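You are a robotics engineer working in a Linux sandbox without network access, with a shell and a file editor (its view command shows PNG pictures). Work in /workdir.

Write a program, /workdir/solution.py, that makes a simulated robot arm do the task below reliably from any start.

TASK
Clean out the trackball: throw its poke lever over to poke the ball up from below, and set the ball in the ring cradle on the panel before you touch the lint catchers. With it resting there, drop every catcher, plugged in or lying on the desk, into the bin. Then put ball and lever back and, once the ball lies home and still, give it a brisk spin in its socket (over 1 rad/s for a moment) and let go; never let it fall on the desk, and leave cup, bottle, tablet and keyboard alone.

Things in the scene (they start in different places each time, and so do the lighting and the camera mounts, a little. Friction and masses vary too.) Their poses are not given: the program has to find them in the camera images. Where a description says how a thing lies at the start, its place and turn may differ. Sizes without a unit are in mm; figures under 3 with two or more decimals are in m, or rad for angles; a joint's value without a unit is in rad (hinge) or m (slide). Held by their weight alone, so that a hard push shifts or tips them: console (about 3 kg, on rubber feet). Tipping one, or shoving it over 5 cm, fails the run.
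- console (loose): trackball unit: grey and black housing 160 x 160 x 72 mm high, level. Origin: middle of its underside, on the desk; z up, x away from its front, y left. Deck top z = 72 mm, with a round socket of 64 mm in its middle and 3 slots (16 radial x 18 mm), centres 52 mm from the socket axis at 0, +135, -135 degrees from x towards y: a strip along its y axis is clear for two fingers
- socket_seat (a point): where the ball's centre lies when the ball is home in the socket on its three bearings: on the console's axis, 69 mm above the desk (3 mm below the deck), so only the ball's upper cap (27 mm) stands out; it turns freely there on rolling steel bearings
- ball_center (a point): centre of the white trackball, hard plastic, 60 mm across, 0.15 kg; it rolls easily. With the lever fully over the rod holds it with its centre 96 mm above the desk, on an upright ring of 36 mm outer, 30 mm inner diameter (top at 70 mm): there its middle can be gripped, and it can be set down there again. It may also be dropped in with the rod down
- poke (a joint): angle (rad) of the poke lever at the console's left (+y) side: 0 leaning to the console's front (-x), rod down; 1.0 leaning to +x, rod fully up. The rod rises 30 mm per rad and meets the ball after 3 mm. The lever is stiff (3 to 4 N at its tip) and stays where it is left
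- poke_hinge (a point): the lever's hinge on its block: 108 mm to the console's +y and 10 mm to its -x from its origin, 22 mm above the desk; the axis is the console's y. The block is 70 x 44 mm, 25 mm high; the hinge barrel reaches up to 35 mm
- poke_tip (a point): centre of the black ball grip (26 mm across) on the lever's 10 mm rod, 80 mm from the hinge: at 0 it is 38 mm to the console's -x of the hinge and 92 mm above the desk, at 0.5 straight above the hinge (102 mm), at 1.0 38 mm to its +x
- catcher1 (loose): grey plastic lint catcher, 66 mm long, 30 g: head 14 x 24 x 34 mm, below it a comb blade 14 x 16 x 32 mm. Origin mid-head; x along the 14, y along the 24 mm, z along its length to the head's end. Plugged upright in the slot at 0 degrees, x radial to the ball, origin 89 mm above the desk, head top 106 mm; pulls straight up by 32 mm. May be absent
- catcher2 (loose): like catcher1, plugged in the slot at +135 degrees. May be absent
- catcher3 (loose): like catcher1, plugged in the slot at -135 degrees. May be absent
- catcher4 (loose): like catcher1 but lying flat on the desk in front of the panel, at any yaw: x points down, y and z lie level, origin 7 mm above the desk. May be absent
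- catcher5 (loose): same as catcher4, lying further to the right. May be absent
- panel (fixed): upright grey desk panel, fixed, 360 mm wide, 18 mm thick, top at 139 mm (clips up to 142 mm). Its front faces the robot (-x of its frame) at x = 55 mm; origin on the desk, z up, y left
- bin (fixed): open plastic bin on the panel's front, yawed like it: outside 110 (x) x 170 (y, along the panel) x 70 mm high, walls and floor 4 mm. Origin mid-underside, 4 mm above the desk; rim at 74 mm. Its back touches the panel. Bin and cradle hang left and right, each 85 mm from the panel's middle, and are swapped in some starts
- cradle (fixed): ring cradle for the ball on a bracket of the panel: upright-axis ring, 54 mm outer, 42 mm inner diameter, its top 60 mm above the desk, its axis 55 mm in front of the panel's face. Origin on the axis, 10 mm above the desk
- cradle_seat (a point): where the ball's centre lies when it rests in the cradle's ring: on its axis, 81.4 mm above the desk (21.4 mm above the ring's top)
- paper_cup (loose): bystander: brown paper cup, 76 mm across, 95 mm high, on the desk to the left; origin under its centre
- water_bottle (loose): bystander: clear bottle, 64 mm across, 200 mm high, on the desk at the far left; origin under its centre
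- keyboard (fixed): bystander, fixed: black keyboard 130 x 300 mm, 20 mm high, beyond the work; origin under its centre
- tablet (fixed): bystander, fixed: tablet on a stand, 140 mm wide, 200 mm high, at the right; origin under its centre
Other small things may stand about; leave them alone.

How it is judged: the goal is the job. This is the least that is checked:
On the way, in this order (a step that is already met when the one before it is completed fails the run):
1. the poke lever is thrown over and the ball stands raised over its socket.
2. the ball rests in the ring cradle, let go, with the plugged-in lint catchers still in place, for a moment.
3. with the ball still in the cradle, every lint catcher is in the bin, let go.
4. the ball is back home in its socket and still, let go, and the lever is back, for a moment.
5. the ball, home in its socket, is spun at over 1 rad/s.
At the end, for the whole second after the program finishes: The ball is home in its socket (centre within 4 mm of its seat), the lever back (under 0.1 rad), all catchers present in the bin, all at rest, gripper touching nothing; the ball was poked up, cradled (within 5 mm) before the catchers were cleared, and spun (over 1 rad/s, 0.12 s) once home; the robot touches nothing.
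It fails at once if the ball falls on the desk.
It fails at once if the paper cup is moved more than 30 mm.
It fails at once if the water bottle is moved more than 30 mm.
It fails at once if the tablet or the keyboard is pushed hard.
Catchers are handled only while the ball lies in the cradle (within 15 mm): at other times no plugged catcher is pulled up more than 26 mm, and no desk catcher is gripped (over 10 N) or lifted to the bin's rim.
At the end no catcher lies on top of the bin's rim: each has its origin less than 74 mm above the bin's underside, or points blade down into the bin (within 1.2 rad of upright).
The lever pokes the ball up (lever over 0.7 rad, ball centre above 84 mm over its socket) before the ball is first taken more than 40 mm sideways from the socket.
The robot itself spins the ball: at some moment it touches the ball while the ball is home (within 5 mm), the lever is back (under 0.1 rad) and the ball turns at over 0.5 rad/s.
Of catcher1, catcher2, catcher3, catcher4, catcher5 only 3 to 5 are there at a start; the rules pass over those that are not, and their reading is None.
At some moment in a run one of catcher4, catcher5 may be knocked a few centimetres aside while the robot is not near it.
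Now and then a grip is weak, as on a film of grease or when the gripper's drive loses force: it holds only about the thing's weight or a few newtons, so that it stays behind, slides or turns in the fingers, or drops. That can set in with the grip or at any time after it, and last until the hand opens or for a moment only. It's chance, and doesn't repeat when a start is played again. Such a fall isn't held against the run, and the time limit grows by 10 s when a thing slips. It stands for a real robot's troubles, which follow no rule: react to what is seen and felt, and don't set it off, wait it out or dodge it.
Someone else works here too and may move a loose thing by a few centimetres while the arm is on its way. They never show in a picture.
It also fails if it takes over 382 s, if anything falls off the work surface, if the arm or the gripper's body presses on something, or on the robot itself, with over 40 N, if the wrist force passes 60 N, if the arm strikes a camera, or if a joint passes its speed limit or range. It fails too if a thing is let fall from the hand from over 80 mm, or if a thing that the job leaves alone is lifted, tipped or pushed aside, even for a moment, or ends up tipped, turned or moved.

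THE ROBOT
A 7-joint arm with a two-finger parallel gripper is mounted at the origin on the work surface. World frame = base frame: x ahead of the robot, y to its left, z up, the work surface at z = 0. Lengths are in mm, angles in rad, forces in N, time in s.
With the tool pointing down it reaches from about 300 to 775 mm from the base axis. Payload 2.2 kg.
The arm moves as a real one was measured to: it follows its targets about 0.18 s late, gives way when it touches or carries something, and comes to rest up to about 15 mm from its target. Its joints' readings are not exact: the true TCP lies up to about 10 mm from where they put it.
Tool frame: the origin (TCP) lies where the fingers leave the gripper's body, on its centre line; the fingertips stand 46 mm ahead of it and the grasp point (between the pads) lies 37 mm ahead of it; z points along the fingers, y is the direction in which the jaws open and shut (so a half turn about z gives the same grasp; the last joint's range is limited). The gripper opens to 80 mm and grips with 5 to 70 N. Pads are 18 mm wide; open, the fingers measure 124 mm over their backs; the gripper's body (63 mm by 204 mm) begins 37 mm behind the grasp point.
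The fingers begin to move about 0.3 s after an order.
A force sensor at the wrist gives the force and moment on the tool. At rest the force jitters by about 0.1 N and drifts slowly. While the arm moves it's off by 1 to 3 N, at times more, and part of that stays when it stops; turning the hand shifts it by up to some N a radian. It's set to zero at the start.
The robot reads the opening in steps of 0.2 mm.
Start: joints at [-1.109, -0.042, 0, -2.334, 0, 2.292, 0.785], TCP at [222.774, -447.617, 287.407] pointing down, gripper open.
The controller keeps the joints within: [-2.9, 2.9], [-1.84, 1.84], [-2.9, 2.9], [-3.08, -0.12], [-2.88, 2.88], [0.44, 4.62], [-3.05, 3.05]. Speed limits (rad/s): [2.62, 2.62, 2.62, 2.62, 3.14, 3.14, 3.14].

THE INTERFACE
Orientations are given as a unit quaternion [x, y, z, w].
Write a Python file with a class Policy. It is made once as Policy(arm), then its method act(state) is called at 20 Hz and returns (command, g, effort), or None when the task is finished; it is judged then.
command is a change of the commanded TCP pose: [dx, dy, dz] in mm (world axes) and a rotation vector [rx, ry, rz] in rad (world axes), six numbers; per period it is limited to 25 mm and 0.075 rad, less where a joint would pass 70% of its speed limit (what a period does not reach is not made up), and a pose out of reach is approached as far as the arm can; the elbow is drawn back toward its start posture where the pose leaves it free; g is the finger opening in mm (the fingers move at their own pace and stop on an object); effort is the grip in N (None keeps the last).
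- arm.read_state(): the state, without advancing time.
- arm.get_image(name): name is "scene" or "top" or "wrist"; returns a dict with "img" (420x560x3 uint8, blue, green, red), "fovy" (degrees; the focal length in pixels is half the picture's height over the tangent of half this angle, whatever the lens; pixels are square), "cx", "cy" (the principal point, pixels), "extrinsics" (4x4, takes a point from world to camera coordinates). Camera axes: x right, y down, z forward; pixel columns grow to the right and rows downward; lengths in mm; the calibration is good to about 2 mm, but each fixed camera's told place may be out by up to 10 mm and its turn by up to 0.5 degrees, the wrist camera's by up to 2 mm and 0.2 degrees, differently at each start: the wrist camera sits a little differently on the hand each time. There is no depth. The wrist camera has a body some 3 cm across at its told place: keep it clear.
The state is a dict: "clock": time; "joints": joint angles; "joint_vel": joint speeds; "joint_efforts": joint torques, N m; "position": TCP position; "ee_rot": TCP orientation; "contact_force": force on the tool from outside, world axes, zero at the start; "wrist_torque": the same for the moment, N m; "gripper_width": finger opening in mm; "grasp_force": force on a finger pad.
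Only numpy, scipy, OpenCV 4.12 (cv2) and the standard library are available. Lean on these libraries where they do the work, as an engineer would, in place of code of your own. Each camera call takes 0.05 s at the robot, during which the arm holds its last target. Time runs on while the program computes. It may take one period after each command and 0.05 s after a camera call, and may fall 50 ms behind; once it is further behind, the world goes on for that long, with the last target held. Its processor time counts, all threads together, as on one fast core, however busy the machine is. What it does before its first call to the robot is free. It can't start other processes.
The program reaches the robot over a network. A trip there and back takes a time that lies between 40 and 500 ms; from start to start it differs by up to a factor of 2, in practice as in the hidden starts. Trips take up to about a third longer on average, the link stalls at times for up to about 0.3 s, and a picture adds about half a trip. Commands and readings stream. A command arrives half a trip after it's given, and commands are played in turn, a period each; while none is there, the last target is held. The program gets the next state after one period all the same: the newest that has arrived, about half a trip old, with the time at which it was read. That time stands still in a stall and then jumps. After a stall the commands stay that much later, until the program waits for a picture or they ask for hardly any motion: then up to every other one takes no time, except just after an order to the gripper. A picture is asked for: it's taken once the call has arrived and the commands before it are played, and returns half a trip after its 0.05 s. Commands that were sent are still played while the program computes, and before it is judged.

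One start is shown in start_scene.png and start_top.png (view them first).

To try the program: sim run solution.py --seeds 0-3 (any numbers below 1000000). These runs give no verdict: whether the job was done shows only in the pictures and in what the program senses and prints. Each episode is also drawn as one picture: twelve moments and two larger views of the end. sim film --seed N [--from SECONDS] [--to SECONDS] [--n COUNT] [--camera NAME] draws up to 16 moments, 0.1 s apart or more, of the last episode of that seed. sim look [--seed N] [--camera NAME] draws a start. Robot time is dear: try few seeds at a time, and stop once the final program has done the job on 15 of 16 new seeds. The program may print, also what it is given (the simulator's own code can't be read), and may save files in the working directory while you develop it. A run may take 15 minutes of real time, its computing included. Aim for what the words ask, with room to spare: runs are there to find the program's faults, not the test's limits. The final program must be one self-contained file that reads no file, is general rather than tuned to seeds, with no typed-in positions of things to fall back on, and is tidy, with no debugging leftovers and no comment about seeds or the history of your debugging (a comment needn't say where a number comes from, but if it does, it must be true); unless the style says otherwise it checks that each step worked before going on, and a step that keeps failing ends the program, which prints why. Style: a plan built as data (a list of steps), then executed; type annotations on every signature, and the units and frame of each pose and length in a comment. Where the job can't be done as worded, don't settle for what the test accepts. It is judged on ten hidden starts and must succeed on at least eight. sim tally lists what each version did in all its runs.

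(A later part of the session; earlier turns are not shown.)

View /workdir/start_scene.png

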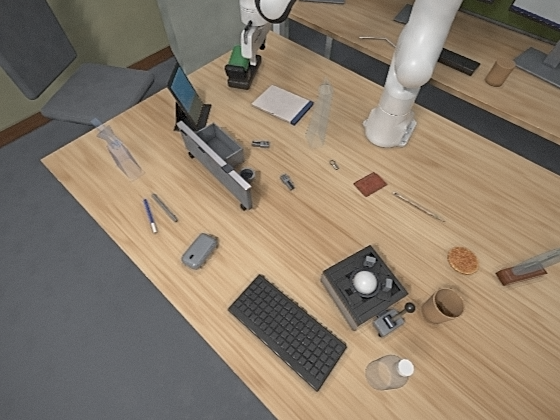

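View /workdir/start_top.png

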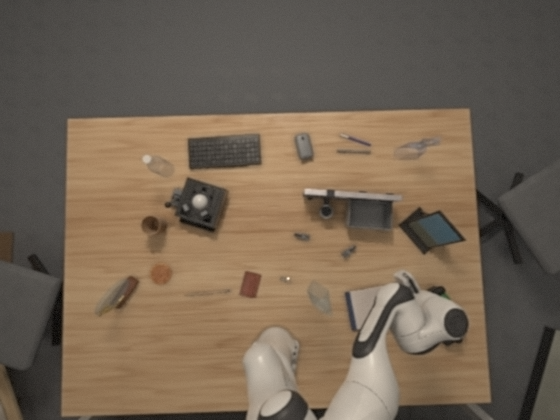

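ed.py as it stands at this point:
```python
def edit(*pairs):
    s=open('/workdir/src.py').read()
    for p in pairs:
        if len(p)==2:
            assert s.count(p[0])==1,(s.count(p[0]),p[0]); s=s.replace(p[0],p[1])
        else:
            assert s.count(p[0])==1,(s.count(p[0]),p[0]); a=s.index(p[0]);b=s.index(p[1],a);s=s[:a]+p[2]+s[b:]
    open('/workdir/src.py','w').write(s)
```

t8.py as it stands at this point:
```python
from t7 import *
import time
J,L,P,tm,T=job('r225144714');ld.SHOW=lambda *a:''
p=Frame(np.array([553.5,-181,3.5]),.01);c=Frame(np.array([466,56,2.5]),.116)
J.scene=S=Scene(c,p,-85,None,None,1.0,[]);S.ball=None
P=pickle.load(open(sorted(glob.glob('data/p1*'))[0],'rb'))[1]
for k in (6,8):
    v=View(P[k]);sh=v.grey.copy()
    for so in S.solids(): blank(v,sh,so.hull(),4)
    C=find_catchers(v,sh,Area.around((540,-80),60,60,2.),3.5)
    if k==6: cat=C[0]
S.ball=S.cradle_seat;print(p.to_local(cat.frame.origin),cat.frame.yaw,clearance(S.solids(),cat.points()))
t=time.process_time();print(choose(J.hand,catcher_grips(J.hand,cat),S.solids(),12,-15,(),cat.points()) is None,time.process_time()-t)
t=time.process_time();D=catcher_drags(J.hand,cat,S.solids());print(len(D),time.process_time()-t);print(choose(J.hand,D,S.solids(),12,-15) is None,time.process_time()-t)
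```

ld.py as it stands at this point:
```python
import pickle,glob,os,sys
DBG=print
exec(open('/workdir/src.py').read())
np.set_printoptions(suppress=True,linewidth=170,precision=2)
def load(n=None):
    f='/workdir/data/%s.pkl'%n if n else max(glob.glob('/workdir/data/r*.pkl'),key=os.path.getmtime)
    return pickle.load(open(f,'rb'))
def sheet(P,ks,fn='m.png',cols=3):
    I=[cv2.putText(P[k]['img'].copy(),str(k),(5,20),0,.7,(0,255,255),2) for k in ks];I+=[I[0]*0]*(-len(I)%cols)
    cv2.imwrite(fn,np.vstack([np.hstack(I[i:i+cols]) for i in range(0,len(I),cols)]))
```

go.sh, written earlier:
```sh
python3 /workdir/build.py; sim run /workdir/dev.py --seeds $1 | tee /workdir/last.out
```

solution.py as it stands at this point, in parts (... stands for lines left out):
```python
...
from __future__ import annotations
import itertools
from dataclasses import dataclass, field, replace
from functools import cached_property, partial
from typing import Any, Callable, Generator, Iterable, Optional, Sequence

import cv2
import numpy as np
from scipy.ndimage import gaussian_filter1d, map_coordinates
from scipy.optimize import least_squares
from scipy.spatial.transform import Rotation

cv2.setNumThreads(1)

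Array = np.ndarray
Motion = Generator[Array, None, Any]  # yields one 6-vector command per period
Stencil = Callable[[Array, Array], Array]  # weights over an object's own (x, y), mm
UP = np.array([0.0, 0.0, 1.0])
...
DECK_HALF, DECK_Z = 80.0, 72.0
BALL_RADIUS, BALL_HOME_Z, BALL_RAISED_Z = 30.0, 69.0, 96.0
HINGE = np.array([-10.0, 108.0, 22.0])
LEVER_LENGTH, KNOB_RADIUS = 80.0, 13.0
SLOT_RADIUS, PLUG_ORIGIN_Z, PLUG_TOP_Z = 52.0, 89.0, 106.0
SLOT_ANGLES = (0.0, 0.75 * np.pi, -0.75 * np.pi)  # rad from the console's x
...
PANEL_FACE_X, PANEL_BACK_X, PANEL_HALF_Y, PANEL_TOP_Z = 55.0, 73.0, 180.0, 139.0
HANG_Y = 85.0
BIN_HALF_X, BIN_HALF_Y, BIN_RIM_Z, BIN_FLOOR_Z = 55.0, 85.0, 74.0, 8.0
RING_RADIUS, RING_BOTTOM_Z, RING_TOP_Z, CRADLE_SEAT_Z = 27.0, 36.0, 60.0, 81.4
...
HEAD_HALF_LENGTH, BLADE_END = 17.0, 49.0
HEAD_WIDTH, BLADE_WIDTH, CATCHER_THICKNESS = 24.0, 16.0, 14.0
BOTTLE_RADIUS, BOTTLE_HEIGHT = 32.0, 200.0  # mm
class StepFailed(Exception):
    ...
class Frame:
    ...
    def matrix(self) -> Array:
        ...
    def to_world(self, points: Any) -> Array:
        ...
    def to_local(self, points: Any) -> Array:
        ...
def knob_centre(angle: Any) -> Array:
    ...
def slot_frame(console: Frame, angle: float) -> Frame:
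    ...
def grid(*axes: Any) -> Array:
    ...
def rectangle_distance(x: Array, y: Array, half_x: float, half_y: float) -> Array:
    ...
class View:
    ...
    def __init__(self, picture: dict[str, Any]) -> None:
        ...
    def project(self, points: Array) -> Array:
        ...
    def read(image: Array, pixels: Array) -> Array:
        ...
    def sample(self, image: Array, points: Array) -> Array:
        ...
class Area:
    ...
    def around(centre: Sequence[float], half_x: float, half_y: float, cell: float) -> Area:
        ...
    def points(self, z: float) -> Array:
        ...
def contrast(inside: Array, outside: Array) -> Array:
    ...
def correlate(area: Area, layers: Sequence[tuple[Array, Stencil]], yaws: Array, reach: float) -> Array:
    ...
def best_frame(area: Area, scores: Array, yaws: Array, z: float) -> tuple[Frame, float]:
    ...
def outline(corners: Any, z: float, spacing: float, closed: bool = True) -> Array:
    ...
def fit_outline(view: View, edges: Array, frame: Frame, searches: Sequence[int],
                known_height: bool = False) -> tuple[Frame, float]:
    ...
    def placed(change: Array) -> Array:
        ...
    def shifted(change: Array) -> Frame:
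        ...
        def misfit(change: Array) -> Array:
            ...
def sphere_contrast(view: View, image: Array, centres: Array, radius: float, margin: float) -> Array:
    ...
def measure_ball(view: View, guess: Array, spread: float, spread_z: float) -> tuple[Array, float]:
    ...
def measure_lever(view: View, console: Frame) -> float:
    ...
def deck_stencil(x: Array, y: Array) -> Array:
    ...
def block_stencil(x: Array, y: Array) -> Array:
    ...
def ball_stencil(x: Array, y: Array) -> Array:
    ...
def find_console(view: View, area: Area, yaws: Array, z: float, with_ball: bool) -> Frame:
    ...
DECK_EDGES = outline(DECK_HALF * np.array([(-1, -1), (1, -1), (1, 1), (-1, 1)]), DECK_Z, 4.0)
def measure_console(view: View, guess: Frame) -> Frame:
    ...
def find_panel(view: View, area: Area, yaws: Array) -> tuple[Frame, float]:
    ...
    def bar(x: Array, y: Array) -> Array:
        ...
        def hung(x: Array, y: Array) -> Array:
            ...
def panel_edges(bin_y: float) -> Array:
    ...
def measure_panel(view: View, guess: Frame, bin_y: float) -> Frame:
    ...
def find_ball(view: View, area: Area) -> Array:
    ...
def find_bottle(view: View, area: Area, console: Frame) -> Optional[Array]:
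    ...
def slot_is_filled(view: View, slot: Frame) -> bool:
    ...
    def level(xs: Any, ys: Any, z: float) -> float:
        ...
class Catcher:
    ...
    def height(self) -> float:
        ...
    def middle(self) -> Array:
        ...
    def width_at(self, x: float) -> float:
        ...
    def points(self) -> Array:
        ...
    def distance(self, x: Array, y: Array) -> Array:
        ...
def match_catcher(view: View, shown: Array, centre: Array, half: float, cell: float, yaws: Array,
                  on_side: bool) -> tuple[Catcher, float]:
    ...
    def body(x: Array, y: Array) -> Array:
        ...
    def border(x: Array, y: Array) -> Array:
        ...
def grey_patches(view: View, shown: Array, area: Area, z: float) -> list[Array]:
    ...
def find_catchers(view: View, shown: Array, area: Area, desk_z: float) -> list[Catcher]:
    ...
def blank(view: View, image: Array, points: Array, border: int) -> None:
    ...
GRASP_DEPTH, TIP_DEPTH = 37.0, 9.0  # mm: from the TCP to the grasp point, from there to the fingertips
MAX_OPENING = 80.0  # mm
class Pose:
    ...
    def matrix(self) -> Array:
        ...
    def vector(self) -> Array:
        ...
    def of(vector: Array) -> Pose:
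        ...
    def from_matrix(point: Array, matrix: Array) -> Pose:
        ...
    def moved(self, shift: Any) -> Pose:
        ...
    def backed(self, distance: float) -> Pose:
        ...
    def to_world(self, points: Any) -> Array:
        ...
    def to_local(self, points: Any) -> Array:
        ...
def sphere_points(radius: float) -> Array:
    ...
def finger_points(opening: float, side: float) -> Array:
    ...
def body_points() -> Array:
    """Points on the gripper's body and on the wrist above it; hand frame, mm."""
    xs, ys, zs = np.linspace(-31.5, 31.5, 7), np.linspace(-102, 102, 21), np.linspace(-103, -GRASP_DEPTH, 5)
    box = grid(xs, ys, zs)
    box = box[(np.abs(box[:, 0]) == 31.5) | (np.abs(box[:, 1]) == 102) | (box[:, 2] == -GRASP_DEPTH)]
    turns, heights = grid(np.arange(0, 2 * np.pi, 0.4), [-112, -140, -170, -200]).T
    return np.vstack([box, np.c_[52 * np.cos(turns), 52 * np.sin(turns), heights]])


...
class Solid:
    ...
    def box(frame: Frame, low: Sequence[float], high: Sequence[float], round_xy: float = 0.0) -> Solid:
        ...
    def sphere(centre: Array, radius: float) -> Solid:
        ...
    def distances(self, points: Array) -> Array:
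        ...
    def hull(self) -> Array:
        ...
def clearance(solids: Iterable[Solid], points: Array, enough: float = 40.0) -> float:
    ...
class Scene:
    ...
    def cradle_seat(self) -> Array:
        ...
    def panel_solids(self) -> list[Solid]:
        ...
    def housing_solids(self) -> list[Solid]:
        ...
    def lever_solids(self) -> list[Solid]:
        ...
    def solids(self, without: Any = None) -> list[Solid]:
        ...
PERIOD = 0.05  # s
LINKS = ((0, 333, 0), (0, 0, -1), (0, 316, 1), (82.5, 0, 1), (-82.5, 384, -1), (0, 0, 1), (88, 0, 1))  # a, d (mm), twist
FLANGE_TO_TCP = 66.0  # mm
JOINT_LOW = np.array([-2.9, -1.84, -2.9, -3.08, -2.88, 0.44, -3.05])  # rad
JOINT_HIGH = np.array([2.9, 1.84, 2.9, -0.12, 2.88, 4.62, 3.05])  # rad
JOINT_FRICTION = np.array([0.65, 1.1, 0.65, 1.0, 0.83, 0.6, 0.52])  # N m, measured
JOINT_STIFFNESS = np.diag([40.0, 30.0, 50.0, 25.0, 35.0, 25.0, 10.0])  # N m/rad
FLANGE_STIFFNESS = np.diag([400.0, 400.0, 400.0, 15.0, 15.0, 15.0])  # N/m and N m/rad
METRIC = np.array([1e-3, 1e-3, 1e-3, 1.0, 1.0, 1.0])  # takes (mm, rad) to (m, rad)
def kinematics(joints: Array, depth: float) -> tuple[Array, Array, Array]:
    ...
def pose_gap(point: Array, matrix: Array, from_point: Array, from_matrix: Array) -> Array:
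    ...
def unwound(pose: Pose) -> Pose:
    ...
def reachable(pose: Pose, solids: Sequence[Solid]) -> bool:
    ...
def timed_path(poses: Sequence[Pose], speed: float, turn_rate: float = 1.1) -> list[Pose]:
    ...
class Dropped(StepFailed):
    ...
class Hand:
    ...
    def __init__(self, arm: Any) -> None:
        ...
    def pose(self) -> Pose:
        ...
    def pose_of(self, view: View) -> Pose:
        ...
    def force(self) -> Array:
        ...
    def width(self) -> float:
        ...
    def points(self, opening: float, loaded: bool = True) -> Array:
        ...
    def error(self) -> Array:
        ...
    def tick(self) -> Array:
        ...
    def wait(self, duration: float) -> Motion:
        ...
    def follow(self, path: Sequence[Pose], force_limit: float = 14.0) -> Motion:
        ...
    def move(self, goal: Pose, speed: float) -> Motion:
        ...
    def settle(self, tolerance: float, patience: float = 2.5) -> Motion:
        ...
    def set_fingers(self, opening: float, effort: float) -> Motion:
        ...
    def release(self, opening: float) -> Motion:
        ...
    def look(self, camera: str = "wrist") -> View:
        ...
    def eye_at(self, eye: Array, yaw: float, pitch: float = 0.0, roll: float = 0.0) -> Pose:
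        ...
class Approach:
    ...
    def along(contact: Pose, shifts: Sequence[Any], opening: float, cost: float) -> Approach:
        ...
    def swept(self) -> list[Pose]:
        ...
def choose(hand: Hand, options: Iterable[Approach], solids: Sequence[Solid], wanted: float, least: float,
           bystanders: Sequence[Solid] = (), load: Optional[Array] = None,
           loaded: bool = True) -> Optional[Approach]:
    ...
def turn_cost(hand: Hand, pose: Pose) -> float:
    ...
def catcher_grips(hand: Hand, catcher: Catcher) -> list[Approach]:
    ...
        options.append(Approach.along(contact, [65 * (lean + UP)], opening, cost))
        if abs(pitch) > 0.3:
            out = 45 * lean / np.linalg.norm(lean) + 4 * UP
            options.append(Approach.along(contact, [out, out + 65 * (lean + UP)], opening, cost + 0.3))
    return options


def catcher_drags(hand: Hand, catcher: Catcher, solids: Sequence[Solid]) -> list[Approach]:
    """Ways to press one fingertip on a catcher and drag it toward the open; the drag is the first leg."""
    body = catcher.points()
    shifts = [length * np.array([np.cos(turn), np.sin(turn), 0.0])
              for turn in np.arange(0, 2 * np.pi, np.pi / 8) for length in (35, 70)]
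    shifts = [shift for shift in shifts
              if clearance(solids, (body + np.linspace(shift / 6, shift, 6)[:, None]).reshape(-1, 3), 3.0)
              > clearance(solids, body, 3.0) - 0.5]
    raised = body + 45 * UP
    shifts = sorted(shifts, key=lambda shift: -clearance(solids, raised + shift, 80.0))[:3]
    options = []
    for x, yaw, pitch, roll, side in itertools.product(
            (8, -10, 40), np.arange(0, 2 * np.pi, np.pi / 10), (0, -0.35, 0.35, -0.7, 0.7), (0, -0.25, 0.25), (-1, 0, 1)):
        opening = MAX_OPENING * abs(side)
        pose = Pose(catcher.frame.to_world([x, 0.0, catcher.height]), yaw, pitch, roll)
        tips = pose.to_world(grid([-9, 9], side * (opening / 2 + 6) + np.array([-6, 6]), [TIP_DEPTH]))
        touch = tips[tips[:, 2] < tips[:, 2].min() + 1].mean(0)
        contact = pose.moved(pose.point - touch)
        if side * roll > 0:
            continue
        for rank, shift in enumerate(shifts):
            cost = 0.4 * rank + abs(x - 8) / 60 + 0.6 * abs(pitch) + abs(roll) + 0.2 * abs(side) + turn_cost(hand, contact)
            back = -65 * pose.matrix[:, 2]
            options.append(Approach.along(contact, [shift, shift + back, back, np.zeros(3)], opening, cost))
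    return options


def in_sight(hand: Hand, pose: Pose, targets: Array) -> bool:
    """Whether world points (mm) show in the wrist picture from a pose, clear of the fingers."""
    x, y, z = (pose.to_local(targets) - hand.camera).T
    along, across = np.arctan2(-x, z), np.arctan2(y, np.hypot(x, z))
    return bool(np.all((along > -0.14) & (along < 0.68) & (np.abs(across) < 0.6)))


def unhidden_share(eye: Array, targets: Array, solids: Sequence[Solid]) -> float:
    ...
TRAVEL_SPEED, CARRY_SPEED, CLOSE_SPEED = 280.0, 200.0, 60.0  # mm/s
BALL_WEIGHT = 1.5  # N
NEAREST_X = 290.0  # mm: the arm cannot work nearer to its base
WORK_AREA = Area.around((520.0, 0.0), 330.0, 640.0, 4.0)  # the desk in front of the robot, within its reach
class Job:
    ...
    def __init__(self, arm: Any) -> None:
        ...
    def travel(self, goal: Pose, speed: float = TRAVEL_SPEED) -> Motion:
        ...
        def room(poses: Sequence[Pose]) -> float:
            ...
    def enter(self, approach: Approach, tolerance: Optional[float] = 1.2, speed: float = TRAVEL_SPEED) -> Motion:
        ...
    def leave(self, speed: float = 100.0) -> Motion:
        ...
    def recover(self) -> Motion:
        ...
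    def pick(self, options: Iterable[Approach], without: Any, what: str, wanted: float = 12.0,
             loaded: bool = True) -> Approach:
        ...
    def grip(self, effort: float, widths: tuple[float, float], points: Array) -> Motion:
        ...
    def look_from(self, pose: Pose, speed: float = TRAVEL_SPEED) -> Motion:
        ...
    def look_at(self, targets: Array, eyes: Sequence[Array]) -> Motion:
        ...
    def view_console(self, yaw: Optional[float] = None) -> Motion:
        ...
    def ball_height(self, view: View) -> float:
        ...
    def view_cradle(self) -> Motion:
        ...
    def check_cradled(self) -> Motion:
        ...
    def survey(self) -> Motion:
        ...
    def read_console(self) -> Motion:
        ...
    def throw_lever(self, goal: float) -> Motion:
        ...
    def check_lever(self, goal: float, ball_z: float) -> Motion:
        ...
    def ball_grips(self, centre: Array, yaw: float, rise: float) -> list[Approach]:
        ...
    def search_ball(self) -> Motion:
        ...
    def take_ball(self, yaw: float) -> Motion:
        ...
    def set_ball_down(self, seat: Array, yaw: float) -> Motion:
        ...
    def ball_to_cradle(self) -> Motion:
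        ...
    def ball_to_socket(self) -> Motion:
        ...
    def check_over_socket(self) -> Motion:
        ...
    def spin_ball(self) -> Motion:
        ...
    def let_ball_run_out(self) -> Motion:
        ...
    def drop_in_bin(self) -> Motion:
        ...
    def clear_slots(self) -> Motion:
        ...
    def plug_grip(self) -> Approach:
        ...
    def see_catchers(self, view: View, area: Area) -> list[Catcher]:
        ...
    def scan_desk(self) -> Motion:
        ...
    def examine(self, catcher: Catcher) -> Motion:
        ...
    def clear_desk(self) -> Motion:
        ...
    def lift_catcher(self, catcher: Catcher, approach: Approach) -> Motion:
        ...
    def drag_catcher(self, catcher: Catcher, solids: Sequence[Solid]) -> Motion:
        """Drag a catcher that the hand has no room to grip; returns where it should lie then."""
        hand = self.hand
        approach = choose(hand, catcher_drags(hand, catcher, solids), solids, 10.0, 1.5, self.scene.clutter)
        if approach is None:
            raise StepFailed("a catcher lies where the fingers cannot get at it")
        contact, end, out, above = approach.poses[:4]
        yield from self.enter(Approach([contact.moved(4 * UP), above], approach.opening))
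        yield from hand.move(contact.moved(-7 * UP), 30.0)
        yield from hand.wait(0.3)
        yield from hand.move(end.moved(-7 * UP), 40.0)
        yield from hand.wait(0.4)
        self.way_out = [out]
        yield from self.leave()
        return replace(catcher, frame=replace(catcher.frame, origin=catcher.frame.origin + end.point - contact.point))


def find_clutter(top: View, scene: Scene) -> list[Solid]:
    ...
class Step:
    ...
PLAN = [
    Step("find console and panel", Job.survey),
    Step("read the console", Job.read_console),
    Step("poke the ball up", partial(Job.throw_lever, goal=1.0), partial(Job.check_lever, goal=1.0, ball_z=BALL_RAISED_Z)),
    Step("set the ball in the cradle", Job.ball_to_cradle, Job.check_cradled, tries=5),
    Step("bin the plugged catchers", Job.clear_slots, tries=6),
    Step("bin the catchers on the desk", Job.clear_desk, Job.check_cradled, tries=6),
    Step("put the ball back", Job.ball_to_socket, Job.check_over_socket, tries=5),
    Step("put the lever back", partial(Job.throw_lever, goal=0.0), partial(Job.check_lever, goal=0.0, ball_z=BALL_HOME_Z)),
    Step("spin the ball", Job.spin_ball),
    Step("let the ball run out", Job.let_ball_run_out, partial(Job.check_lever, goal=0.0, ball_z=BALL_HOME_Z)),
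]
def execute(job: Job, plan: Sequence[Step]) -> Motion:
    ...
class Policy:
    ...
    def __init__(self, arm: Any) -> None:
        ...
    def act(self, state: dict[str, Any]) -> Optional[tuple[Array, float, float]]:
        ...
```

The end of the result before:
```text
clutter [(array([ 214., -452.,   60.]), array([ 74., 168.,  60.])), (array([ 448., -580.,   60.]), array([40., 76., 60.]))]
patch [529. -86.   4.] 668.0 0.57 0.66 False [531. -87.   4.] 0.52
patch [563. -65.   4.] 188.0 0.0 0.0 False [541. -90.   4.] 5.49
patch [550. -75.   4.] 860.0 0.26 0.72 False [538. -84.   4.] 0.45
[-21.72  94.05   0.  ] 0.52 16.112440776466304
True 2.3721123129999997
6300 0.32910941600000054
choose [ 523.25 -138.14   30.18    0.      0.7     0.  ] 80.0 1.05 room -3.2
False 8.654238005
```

```bash
cd /workdir; python3 - <<'E'
from ed import edit
edit(
("from scipy.optimize import least_squares","from scipy.optimize import differential_evolution, least_squares"),
('''    xs, ys, zs = np.linspace(-31.5''','''    turns, heights =''','''    box = grid(np.linspace(-1, 1, 5), np.linspace(-102, 102, 21), [0, -7, -14, -30, -48, -66])  # z from the TCP
    box = box[(np.abs(box[:, 0]) == 1) | (np.abs(box[:, 1]) == 102) | (box[:, 2] == 0)]
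    box[:, 0] *= np.interp(box[:, 2], [-14, -7, 0], [31.5, 27, 20])  # the long lower edges are bevelled
    box[:, 2] -= GRASP_DEPTH
'''),
('''def catcher_drags(''','''def in_sight''','''def catcher_press(hand: Hand, catcher: Catcher, solids: Sequence[Solid], side: float) -> tuple[Pose, float]:
    """The roomiest pose, and its opening (mm), with one fingertip (side -1 or +1) on top of a catcher."""
    def pressing(choice: Array) -> tuple[Pose, float]:
        x, yaw, pitch, roll, opening = choice
        pose = Pose(catcher.frame.to_world([x, 0.0, catcher.height]), yaw, pitch, -side * roll)
        tips = pose.to_world(grid([-9, 9], side * (opening / 2 + np.array([0, 12])), [TIP_DEPTH]))
        touch = np.average(tips, axis=0, weights=np.exp(tips[:, 2].min() - tips[:, 2]))
        return unwound(pose.moved(pose.point - np.r_[touch[:2], tips[:, 2].min()])), opening

    def badness(choice: Array) -> float:
        pose, opening = pressing(choice)
        points = pose.to_world(hand.points(opening))
        room = min(clearance(solids, points, 12.0), points[:len(hand.body), 2].min() - 4.0)
        toward_base = -pose.matrix[:2, 2] @ -pose.point[:2] / np.linalg.norm(pose.point[:2])
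        wound = abs(pose.yaw - np.arctan2(pose.point[1], pose.point[0]) - np.pi / 4)
        return (-room + 2 * abs(pose.pitch) + 2 * abs(pose.roll) + abs(choice[0] - 10) / 15
                + 200 * max(toward_base - 0.6, 0.0) + 50 * max(wound - 2.5, 0.0))

    bounds = [(4 - HEAD_HALF_LENGTH, BLADE_END - 4), (-np.pi, np.pi), (-0.9, 0.9), (0.0, 0.55), (0.0, MAX_OPENING)]
    return pressing(differential_evolution(badness, bounds, popsize=12, maxiter=30, polish=False, rng=0).x)


def catcher_drags(hand: Hand, catcher: Catcher, solids: Sequence[Solid]) -> list[Approach]:
    """Ways to drag a catcher toward the open under one fingertip: contact, end of the drag, way out."""
    body = catcher.points()
    near = [solid for solid in solids if solid.distances(body).min() < 190]
    options = []
    for side in (-1, 1):
        contact, opening = catcher_press(hand, catcher, near, side)
        for turn, length in itertools.product(np.arange(0, 2 * np.pi, np.pi / 12), (30, 55, 80)):
            shift = length * np.array([np.cos(turn), np.sin(turn), 0.0])
            if clearance(near, (body + np.linspace(shift / 8, shift, 8)[:, None]).reshape(-1, 3), 2.0) < clearance(near, body, 2.0) - 0.5:
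                continue
            cost = 2.0 - clearance(near, body + shift + 50 * UP, 80.0) / 40 + length / 200
            for out in (70 * UP, 20 * UP - 60 * contact.matrix[:, 2]):
                options.append(Approach.along(contact, [shift, shift + out], opening, cost))
    return options


'''),
('''        contact, end, out, above = approach.poses[:4]
        yield from self.enter(Approach([contact.moved(4 * UP), above], approach.opening))
''','''        contact, end, out = approach.poses
        yield from self.enter(replace(approach, poses=[contact.moved(5 * UP), end.moved(7 * UP), out]))
'''),
("solids, 10.0, 1.5, self.scene.clutter)","solids, 10.0, 0.0, self.scene.clutter)"),
)
E
python3 t8.py
```

```text
clutter [(array([ 214., -452.,   60.]), array([ 74., 168.,  60.])), (array([ 448., -580.,   60.]), array([40., 76., 60.]))]
patch [529. -86.   4.] 668.0 0.57 0.66 False [531. -87.   4.] 0.52
patch [563. -65.   4.] 188.0 0.0 0.0 False [541. -90.   4.] 5.49
patch [550. -75.   4.] 860.0 0.26 0.72 False [538. -84.   4.] 0.45
[-21.72  94.05   0.  ] 0.52 16.112440776466304
True 2.3568615559999997
136 3.938657995
choose [ 514.1  -127.37   22.97    2.75   -0.59   -0.26] 63.845566355396244 2.21 room -0.3
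False 4.2442654520000005
```

```bash
cd /workdir; cat >> t8.py <<'E'
for side in (-1,1):
    pose,op=catcher_press(J.hand,cat,S.solids(),side);pts=pose.to_world(J.hand.points(op));print(pose.vector,op,np.array([s.distances(pts).min() for s in S.solids()]),pts[:len(J.hand.body),2].min(),reachable(pose,S.solids()))
E
python3 t8.py | tail -2
```

```text
[ 527.55 -117.98   27.44   -0.15   -0.19    0.02] 63.41001473447168 [-10.53  -1.51  42.24 120.79  -1.98  18.77 -10.5    7.61 103.87  44.69  -1.05 135.52 164.59 173.13 188.8  184.41 180.99 178.88 -10.39] 58.04142048349416 True
[ 514.1  -127.37   22.97    2.75   -0.59   -0.26] 63.845566355396244 [ 67.51   1.67  88.08 113.19   1.67   8.84   0.72  15.84 137.5   67.09  -0.25  66.88 162.63 176.91 182.35 180.41 179.81 180.37  -0.25] 14.842343382571107 True
```

```bash
cd /workdir; sed -i 's/solids, 10.0, 0.0, self.scene.clutter)/solids, 10.0, -2.5, self.scene.clutter)/' src.py; sh go.sh 1-1;  sed -n '/done: bin the plugged/,/done: bin the catchers on/p' $(ls -t data/r*.txt|head -1) | grep -v '^$'
```

```text
seed 1: ran (188.99 s, 44.06 s of it while the program computed)
  peaks (forces smoothed over 0.04 s; joint_speed as a share of its limit): {'wrist_N': 22.27, 'joint_speed': 0.7}; upsets: ['catcher5 knocked at 44.1 s']
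  printed:
    record r5ad006
       5.2 s  done: find console and panel
       7.1 s  done: read the console
      22.0 s  done: poke the ball up
      39.8 s  done: set the ball in the cradle
      57.6 s  done: bin the plugged catchers
      82.0 s  bin the catchers on the desk, try 1: a catcher lies where the fingers cannot get at it
      92.5 s  bin the catchers on the desk, try 2: a catcher lies where the fingers cannot get at it
     103.4 s  bin the catchers on the desk, try 3: a catcher lies where the fingers cannot get at it
     131.6 s  bin the catchers on the desk, try 4: the hand ran into something
     166.6 s  bin the catchers on the desk, try 5: a catcher lies where the fingers cannot get at it
     181.9 s  bin the catchers on the desk, try 6: a catcher lies where the fingers cannot get at it
    Giving up: could not bin the catchers on the desk in 6 tries.
seed 1 drawn, picture: /workdir/pics/film_38_1.png
1 run
  57.6 s  done: bin the plugged catchers
pic 11 wrist 59.9
reg 0.45 [ -5.6 -11.7   0. ] 0.39 [-3.5 -0.9  0. ]
patch [372. -80.   6.] 1300.0 0.75 1.0 False [366. -69.   6.] 5.2
patch [519. -94.   6.] 316.0 0.2 0.25 False [528. -90.   6.] 0.48
pic 12 wrist 62.5
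reg 0.0 [0. 0. 0.] 0.0 [0. 0. 0.]
patch [249.  48.   6.] 304.0 -0.01 0.0 False [216.  81.   6.] 3.63
patch [265. -49.   6.] 292.0 -0.86 1.0 True [274. -35.   6.] 4.42
patch [373. -75.   6.] 1252.0 0.85 1.0 False [367. -64.   6.] 5.2
choose [382.02 -92.2   15.17   1.81   0.     0.  ] 48.0 0.8 room 12.0
settle 65.9 9 [0.7 1.6 0.4] [-0.003 -0.005  0.004] [ 2.4 -0.   2.7] [-1.4  1.8  0.3]
settle 67.8 2 [-0.2 -0.4 -0.3] [-0.003 -0.003  0.002] [ 2.3 -0.1  2.7] [-1.3  2.2  0.3]
grip 69.4 15.800999999999998 24.95854765176773 [-0.2  -0.49 -1.13 -0.   -0.   -0.  ] [-1.3  1.8  0.6]
choose [ 542.05 -239.8    68.98    0.01    0.45    0.  ] 33.801 1.77 room 12.0
settle 74.4 15 [-1.4 -0.9  1. ] [-0.002 -0.004 -0.004] [ 1.9 -0.3  3.1] [0.  1.2 0.5]
pic 13 wrist 79.3
reg 0.53 [-9.4  1.2  0. ] 0.43 [-4.  -1.2  0. ]
patch [519. -94.   6.] 328.0 0.21 0.25 False [528. -91.   6.] 0.45
pic 14 wrist 82.0
reg 0.7 [-3.2 -2.3  0. ] 0.51 [2.1 1.6 0. ]
patch [548. -74.   6.] 740.0 0.42 0.56 False [533. -85.   6.] 0.46
  82.0 s  bin the catchers on the desk, try 1: a catcher lies where the fingers cannot get at it
pic 15 wrist 89.9
reg 0.47 [-7.4 -1.9  0. ] 0.46 [-3.6 -1.2  0. ]
patch [520. -94.   6.] 332.0 0.2 0.25 False [529. -91.   6.] 0.42
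pic 16 wrist 92.4
reg 0.69 [-3.2 -2.4  0. ] 0.51 [2.1 1.3 0. ]
patch [549. -74.   6.] 772.0 0.43 0.53 False [534. -86.   6.] 0.49
  92.5 s  bin the catchers on the desk, try 2: a catcher lies where the fingers cannot get at it
pic 17 wrist 100.8
reg 0.48 [-7.2 -1.9  0. ] 0.46 [-3.6 -1.2  0. ]
patch [519. -94.   6.] 320.0 0.2 0.25 False [528. -91.   6.] 0.42
pic 18 wrist 103.4
reg 0.69 [-3.2 -2.3  0. ] 0.53 [2.5 1.4 0. ]
patch [548. -74.   6.] 772.0 0.44 0.56 False [534. -85.   6.] 0.46
 103.4 s  bin the catchers on the desk, try 3: a catcher lies where the fingers cannot get at it
pic 19 wrist 111.7
reg 0.0 [0. 0. 0.] 0.55 [-6.  -6.9  0. ]
patch [517. -99.   6.] 264.0 0.16 0.22 False [527. -96.   6.] 0.48
pic 20 wrist 114.1
reg 0.38 [-3.3 -3.3  0. ] 0.67 [0.3 0.6 0. ]
patch [539. -79.   6.] 860.0 0.54 0.64 False [532. -86.   6.] 0.52
choose [ 512.12 -128.     23.62    2.67   -0.59   -0.31] 68.6936380152083 2.19 room 1.3
settle 124.0 29 [-2.5 -4.5  2.9] [-0.035 -0.085  0.122] [-0.2 -4.   5.3] [-2.1  1.7 -0.5]
settle 129.2 49 [12.  -3.9 -8.7] [-0.021 -0.049  0.09 ] [-0.2 -4.   5.3] [-17.    0.7   7.6]
 131.6 s  bin the catchers on the desk, try 4: the hand ran into something
pic 21 wrist 135.8
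reg 0.23 [-7.4 -0.2  0. ] 0.58 [-1.2 -4.1  0. ]
patch [522. -96.   6.] 316.0 0.21 0.27 False [531. -93.   6.] 0.46
pic 22 wrist 138.4
reg 0.44 [-3.3 -2.8  0. ] 0.52 [2.5 1.4 0. ]
patch [544. -78.   6.] 1512.0 0.76 0.93 False [532. -84.   6.] 0.52
choose [ 518.94 -105.49   28.1     2.62   -0.55   -0.38] 24.635438545917264 1.93 room 0.0
settle 147.2 29 [ -4.9 -27.3  30.3] [-0.028 -0.021  0.078] [ -2. -15.  18.] [-2.1  1.6 -0.7]
settle 152.4 49 [ -5.5 -20.3   7. ] [-0.015  0.006  0.076] [ -2. -15.  18.] [-5.1 -1.9  7.7]
pic 23 wrist 158.3
reg 0.0 [0. 0. 0.] 0.45 [ 1.3 -2.7  0. ]
patch [571. -64.   6.] 352.0 0.22 0.46 False [567. -70.   6.] 3.67
pic 24 wrist 160.9
reg 0.28 [-5.7 -0.2  0. ] 0.51 [ 0. -5.  0.]
pic 25 wrist 163.2
reg 0.48 [ 0.5 -5.   0. ] 0.66 [ 5.9 -3.1  0. ]
patch [562. -72.   6.] 888.0 0.52 0.72 False [571. -68.   6.] 3.7
pic 26 wrist 166.5
reg 0.44 [-0.9 -3.9  0. ] 0.23 [0. 0. 0.]
patch [569. -64.   6.] 456.0 0.29 0.32 False [541. -87.   6.] 0.68
 166.6 s  bin the catchers on the desk, try 5: a catcher lies where the fingers cannot get at it
pic 27 wrist 174.4
reg 0.0 [0. 0. 0.] 0.54 [-4.7 -5.4  0. ]
pic 28 wrist 176.6
reg 0.76 [-3.4 -5.2  0. ] 0.38 [ 2.1 -1.5  0. ]
patch [276. -48.   6.] 260.0 -0.91 1.0 True [277. -63.   6.] 1.2
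patch [566. -67.   6.] 624.0 0.39 0.64 False [567. -68.   6.] 3.7
pic 29 wrist 179.3
reg 0.0 [0. 0. 0.] 0.44 [-1.2  1.   0. ]
patch [545. -74.   6.] 912.0 0.55 0.66 False [537. -84.   6.] 0.71
pic 30 wrist 181.9
reg 0.46 [-4.3 -3.8  0. ] 0.31 [0.8 0.4 0. ]
patch [567. -64.   6.] 532.0 0.3 0.36 False [542. -86.   6.] 0.68
 181.9 s  bin the catchers on the desk, try 6: a catcher lies where the fingers cannot get at it
Giving up: could not bin the catchers on the desk in 6 tries.
```

```bash
cd /workdir; python3 -c "
from ld import *
L,P=load()
for s,r in L[::10]:
    if 118<s['clock']<131 or 141<s['clock']<153: print(round(s['clock'],1),s['joints'],r,s['contact_force'])
sheet(P,[13,14,20,22,25,30])"; sim film --seed 1 --from 122 --to 153 --n 8 --camera scene
```

View /workdir/m.png

```text
120.7 [-0.25  0.05  0.08 -2.48 -0.    2.53 -0.96] [465.65 -85.12 160.59   1.7   -0.07  -0.03] [-0.86  2.1   0.06]
121.2 [-0.24  0.06  0.04 -2.56 -0.26  2.75 -1.01] [ 462.45 -112.61  128.36    2.17   -0.32   -0.17] [-1.56  1.27  1.52]
121.7 [-0.07  0.17 -0.36 -2.61 -1.1   3.22 -0.77] [ 459.38 -138.9    97.54    2.61   -0.56   -0.29] [-2.35  1.9  -0.16]
122.2 [ 0.34  0.42 -0.81 -2.6  -0.99  3.6  -0.95] [ 458.99 -142.24   93.62    2.67   -0.59   -0.31] [-1.06  1.78 -0.96]
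122.7 [ 0.17  0.46 -0.66 -2.61 -0.84  3.7  -1.25] [ 458.99 -142.24   93.62    2.67   -0.59   -0.31] [-2.04  1.74 -1.12]
123.2 [ 0.    0.43 -0.49 -2.63 -0.76  3.69 -1.39] [ 458.99 -142.24   93.62    2.67   -0.59   -0.31] [-1.84  2.03  0.01]
123.7 [-0.15  0.41 -0.35 -2.65 -0.71  3.69 -1.53] [ 458.99 -142.24   93.62    2.67   -0.59   -0.31] [-1.57  1.11 -0.18]
124.2 [-0.27  0.4  -0.23 -2.65 -0.66  3.69 -1.64] [ 458.99 -142.24   87.62    2.67   -0.59   -0.31] [-2.15  1.62 -0.5 ]
124.7 [-0.35  0.42 -0.14 -2.66 -0.58  3.71 -1.74] [ 458.99 -142.24   57.62    2.67   -0.59   -0.31] [-2.91  2.21 -0.3 ]
125.2 [-0.39  0.51 -0.07 -2.65 -0.47  3.77 -1.85] [ 462.13 -141.4    30.75    2.67   -0.59   -0.31] [-1.74  1.06  0.06]
125.7 [-0.43  0.6  -0.01 -2.6  -0.39  3.8  -1.92] [ 490.85 -133.7    29.42    2.67   -0.59   -0.31] [-1.98  1.71 -1.14]
126.2 [-0.43  0.62  0.06 -2.54 -0.32  3.76 -1.94] [ 512.12 -128.     28.62    2.67   -0.59   -0.31] [-2.56  1.3   0.24]
126.7 [-0.45  0.62  0.08 -2.54 -0.3   3.75 -1.98] [ 512.12 -128.     28.62    2.67   -0.59   -0.31] [-17.5    1.22   8.69]
127.2 [-0.47  0.62  0.11 -2.54 -0.28  3.75 -2.  ] [ 512.12 -128.     28.62    2.67   -0.59   -0.31] [-17.38   0.64   8.42]
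127.7 [-0.48  0.62  0.12 -2.54 -0.27  3.75 -2.02] [ 512.12 -128.     28.62    2.67   -0.59   -0.31] [-17.36   0.77   8.06]
128.2 [-0.49  0.62  0.13 -2.54 -0.26  3.74 -2.03] [ 512.12 -128.     28.62    2.67   -0.59   -0.31] [-17.04   0.81   7.98]
128.7 [-0.5   0.62  0.14 -2.54 -0.25  3.74 -2.04] [ 512.12 -128.     28.62    2.67   -0.59   -0.31] [-17.12   0.75   7.53]
129.2 [-0.5   0.62  0.15 -2.54 -0.24  3.74 -2.05] [ 512.12 -128.     28.62    2.67   -0.59   -0.31] [-17.26   0.72   7.6 ]
129.7 [-0.51  0.62  0.15 -2.54 -0.24  3.74 -2.05] [ 512.12 -128.     17.24    2.67   -0.59   -0.31] [-17.03   0.92   8.29]
130.2 [-0.51  0.62  0.16 -2.54 -0.23  3.74 -2.06] [ 512.12 -128.     16.62    2.67   -0.59   -0.31] [-17.39   1.98  12.68]
130.7 [-0.51  0.62  0.16 -2.54 -0.23  3.74 -2.06] [ 496.67 -132.15   16.62    2.67   -0.59   -0.31] [-17.19   2.31  13.48]
144.4 [-0.59  0.35  0.62 -2.31 -0.62  2.62 -1.58] [518.75 -12.95 151.96   2.95  -0.13  -0.09] [-2.29  1.43  0.12]
144.9 [-0.42  0.33  0.22 -2.51 -0.76  3.17 -1.45] [471.35 -92.98 105.38   2.66  -0.5   -0.34] [-1.84  0.26 -1.8 ]
145.4 [ 0.02  0.45 -0.29 -2.65 -0.54  3.72 -1.51] [ 463.94 -105.49   98.1     2.62   -0.55   -0.38] [-2.43  0.47  0.37]
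145.9 [-0.07  0.55 -0.24 -2.67 -0.46  3.88 -1.62] [ 463.94 -105.49   98.1     2.62   -0.55   -0.38] [-2.02  1.37 -0.62]
146.4 [-0.15  0.54 -0.15 -2.67 -0.41  3.86 -1.69] [ 463.94 -105.49   98.1     2.62   -0.55   -0.38] [-2.8   1.49 -0.54]
146.9 [-0.25  0.5  -0.08 -2.68 -0.41  3.84 -1.75] [ 463.94 -105.49   98.1     2.62   -0.55   -0.38] [-2.04  1.54 -0.2 ]
147.4 [-0.32  0.5  -0.02 -2.69 -0.41  3.82 -1.77] [ 463.94 -105.49   92.1     2.62   -0.55   -0.38] [-2.14  1.59 -0.52]
147.9 [-0.35  0.5   0.02 -2.69 -0.37  3.82 -1.84] [ 463.94 -105.49   62.1     2.62   -0.55   -0.38] [-2.76  1.39 -0.03]
148.4 [-0.38  0.63  0.05 -2.65 -0.33  3.89 -1.9 ] [ 467.18 -105.49   35.23    2.62   -0.55   -0.38] [-1.71  1.56 -0.33]
148.9 [-0.4   0.68  0.08 -2.6  -0.3   3.92 -1.93] [ 496.91 -105.49   33.9     2.62   -0.55   -0.38] [-4.82 -1.86  8.55]
149.4 [-0.41  0.68  0.12 -2.53 -0.27  3.84 -1.94] [ 518.94 -105.49   33.1     2.62   -0.55   -0.38] [-5.14 -1.54  7.39]
149.9 [-0.42  0.7   0.14 -2.48 -0.25  3.81 -1.94] [ 518.94 -105.49   33.1     2.62   -0.55   -0.38] [-4.38 -1.74  7.15]
150.4 [-0.42  0.7   0.15 -2.48 -0.25  3.81 -1.95] [ 518.94 -105.49   33.1     2.62   -0.55   -0.38] [-5.03 -1.61  7.59]
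150.9 [-0.43  0.7   0.16 -2.48 -0.24  3.81 -1.96] [ 518.94 -105.49   33.1     2.62   -0.55   -0.38] [-5.   -1.84  7.6 ]
151.4 [-0.44  0.7   0.16 -2.48 -0.24  3.81 -1.97] [ 518.94 -105.49   33.1     2.62   -0.55   -0.38] [-4.92 -1.69  7.77]
151.9 [-0.44  0.7   0.17 -2.48 -0.23  3.81 -1.97] [ 518.94 -105.49   33.1     2.62   -0.55   -0.38] [-5.02 -1.83  7.87]
152.4 [-0.44  0.7   0.17 -2.48 -0.23  3.81 -1.98] [ 518.94 -105.49   33.1     2.62   -0.55   -0.38] [-5.13 -1.6   7.75]
152.9 [-0.44  0.7   0.17 -2.48 -0.23  3.81 -1.98] [ 518.94 -105.49   21.73    2.62   -0.55   -0.38] [-5.11 -1.85 10.18]
picture: /workdir/pics/part_0_1.png
```

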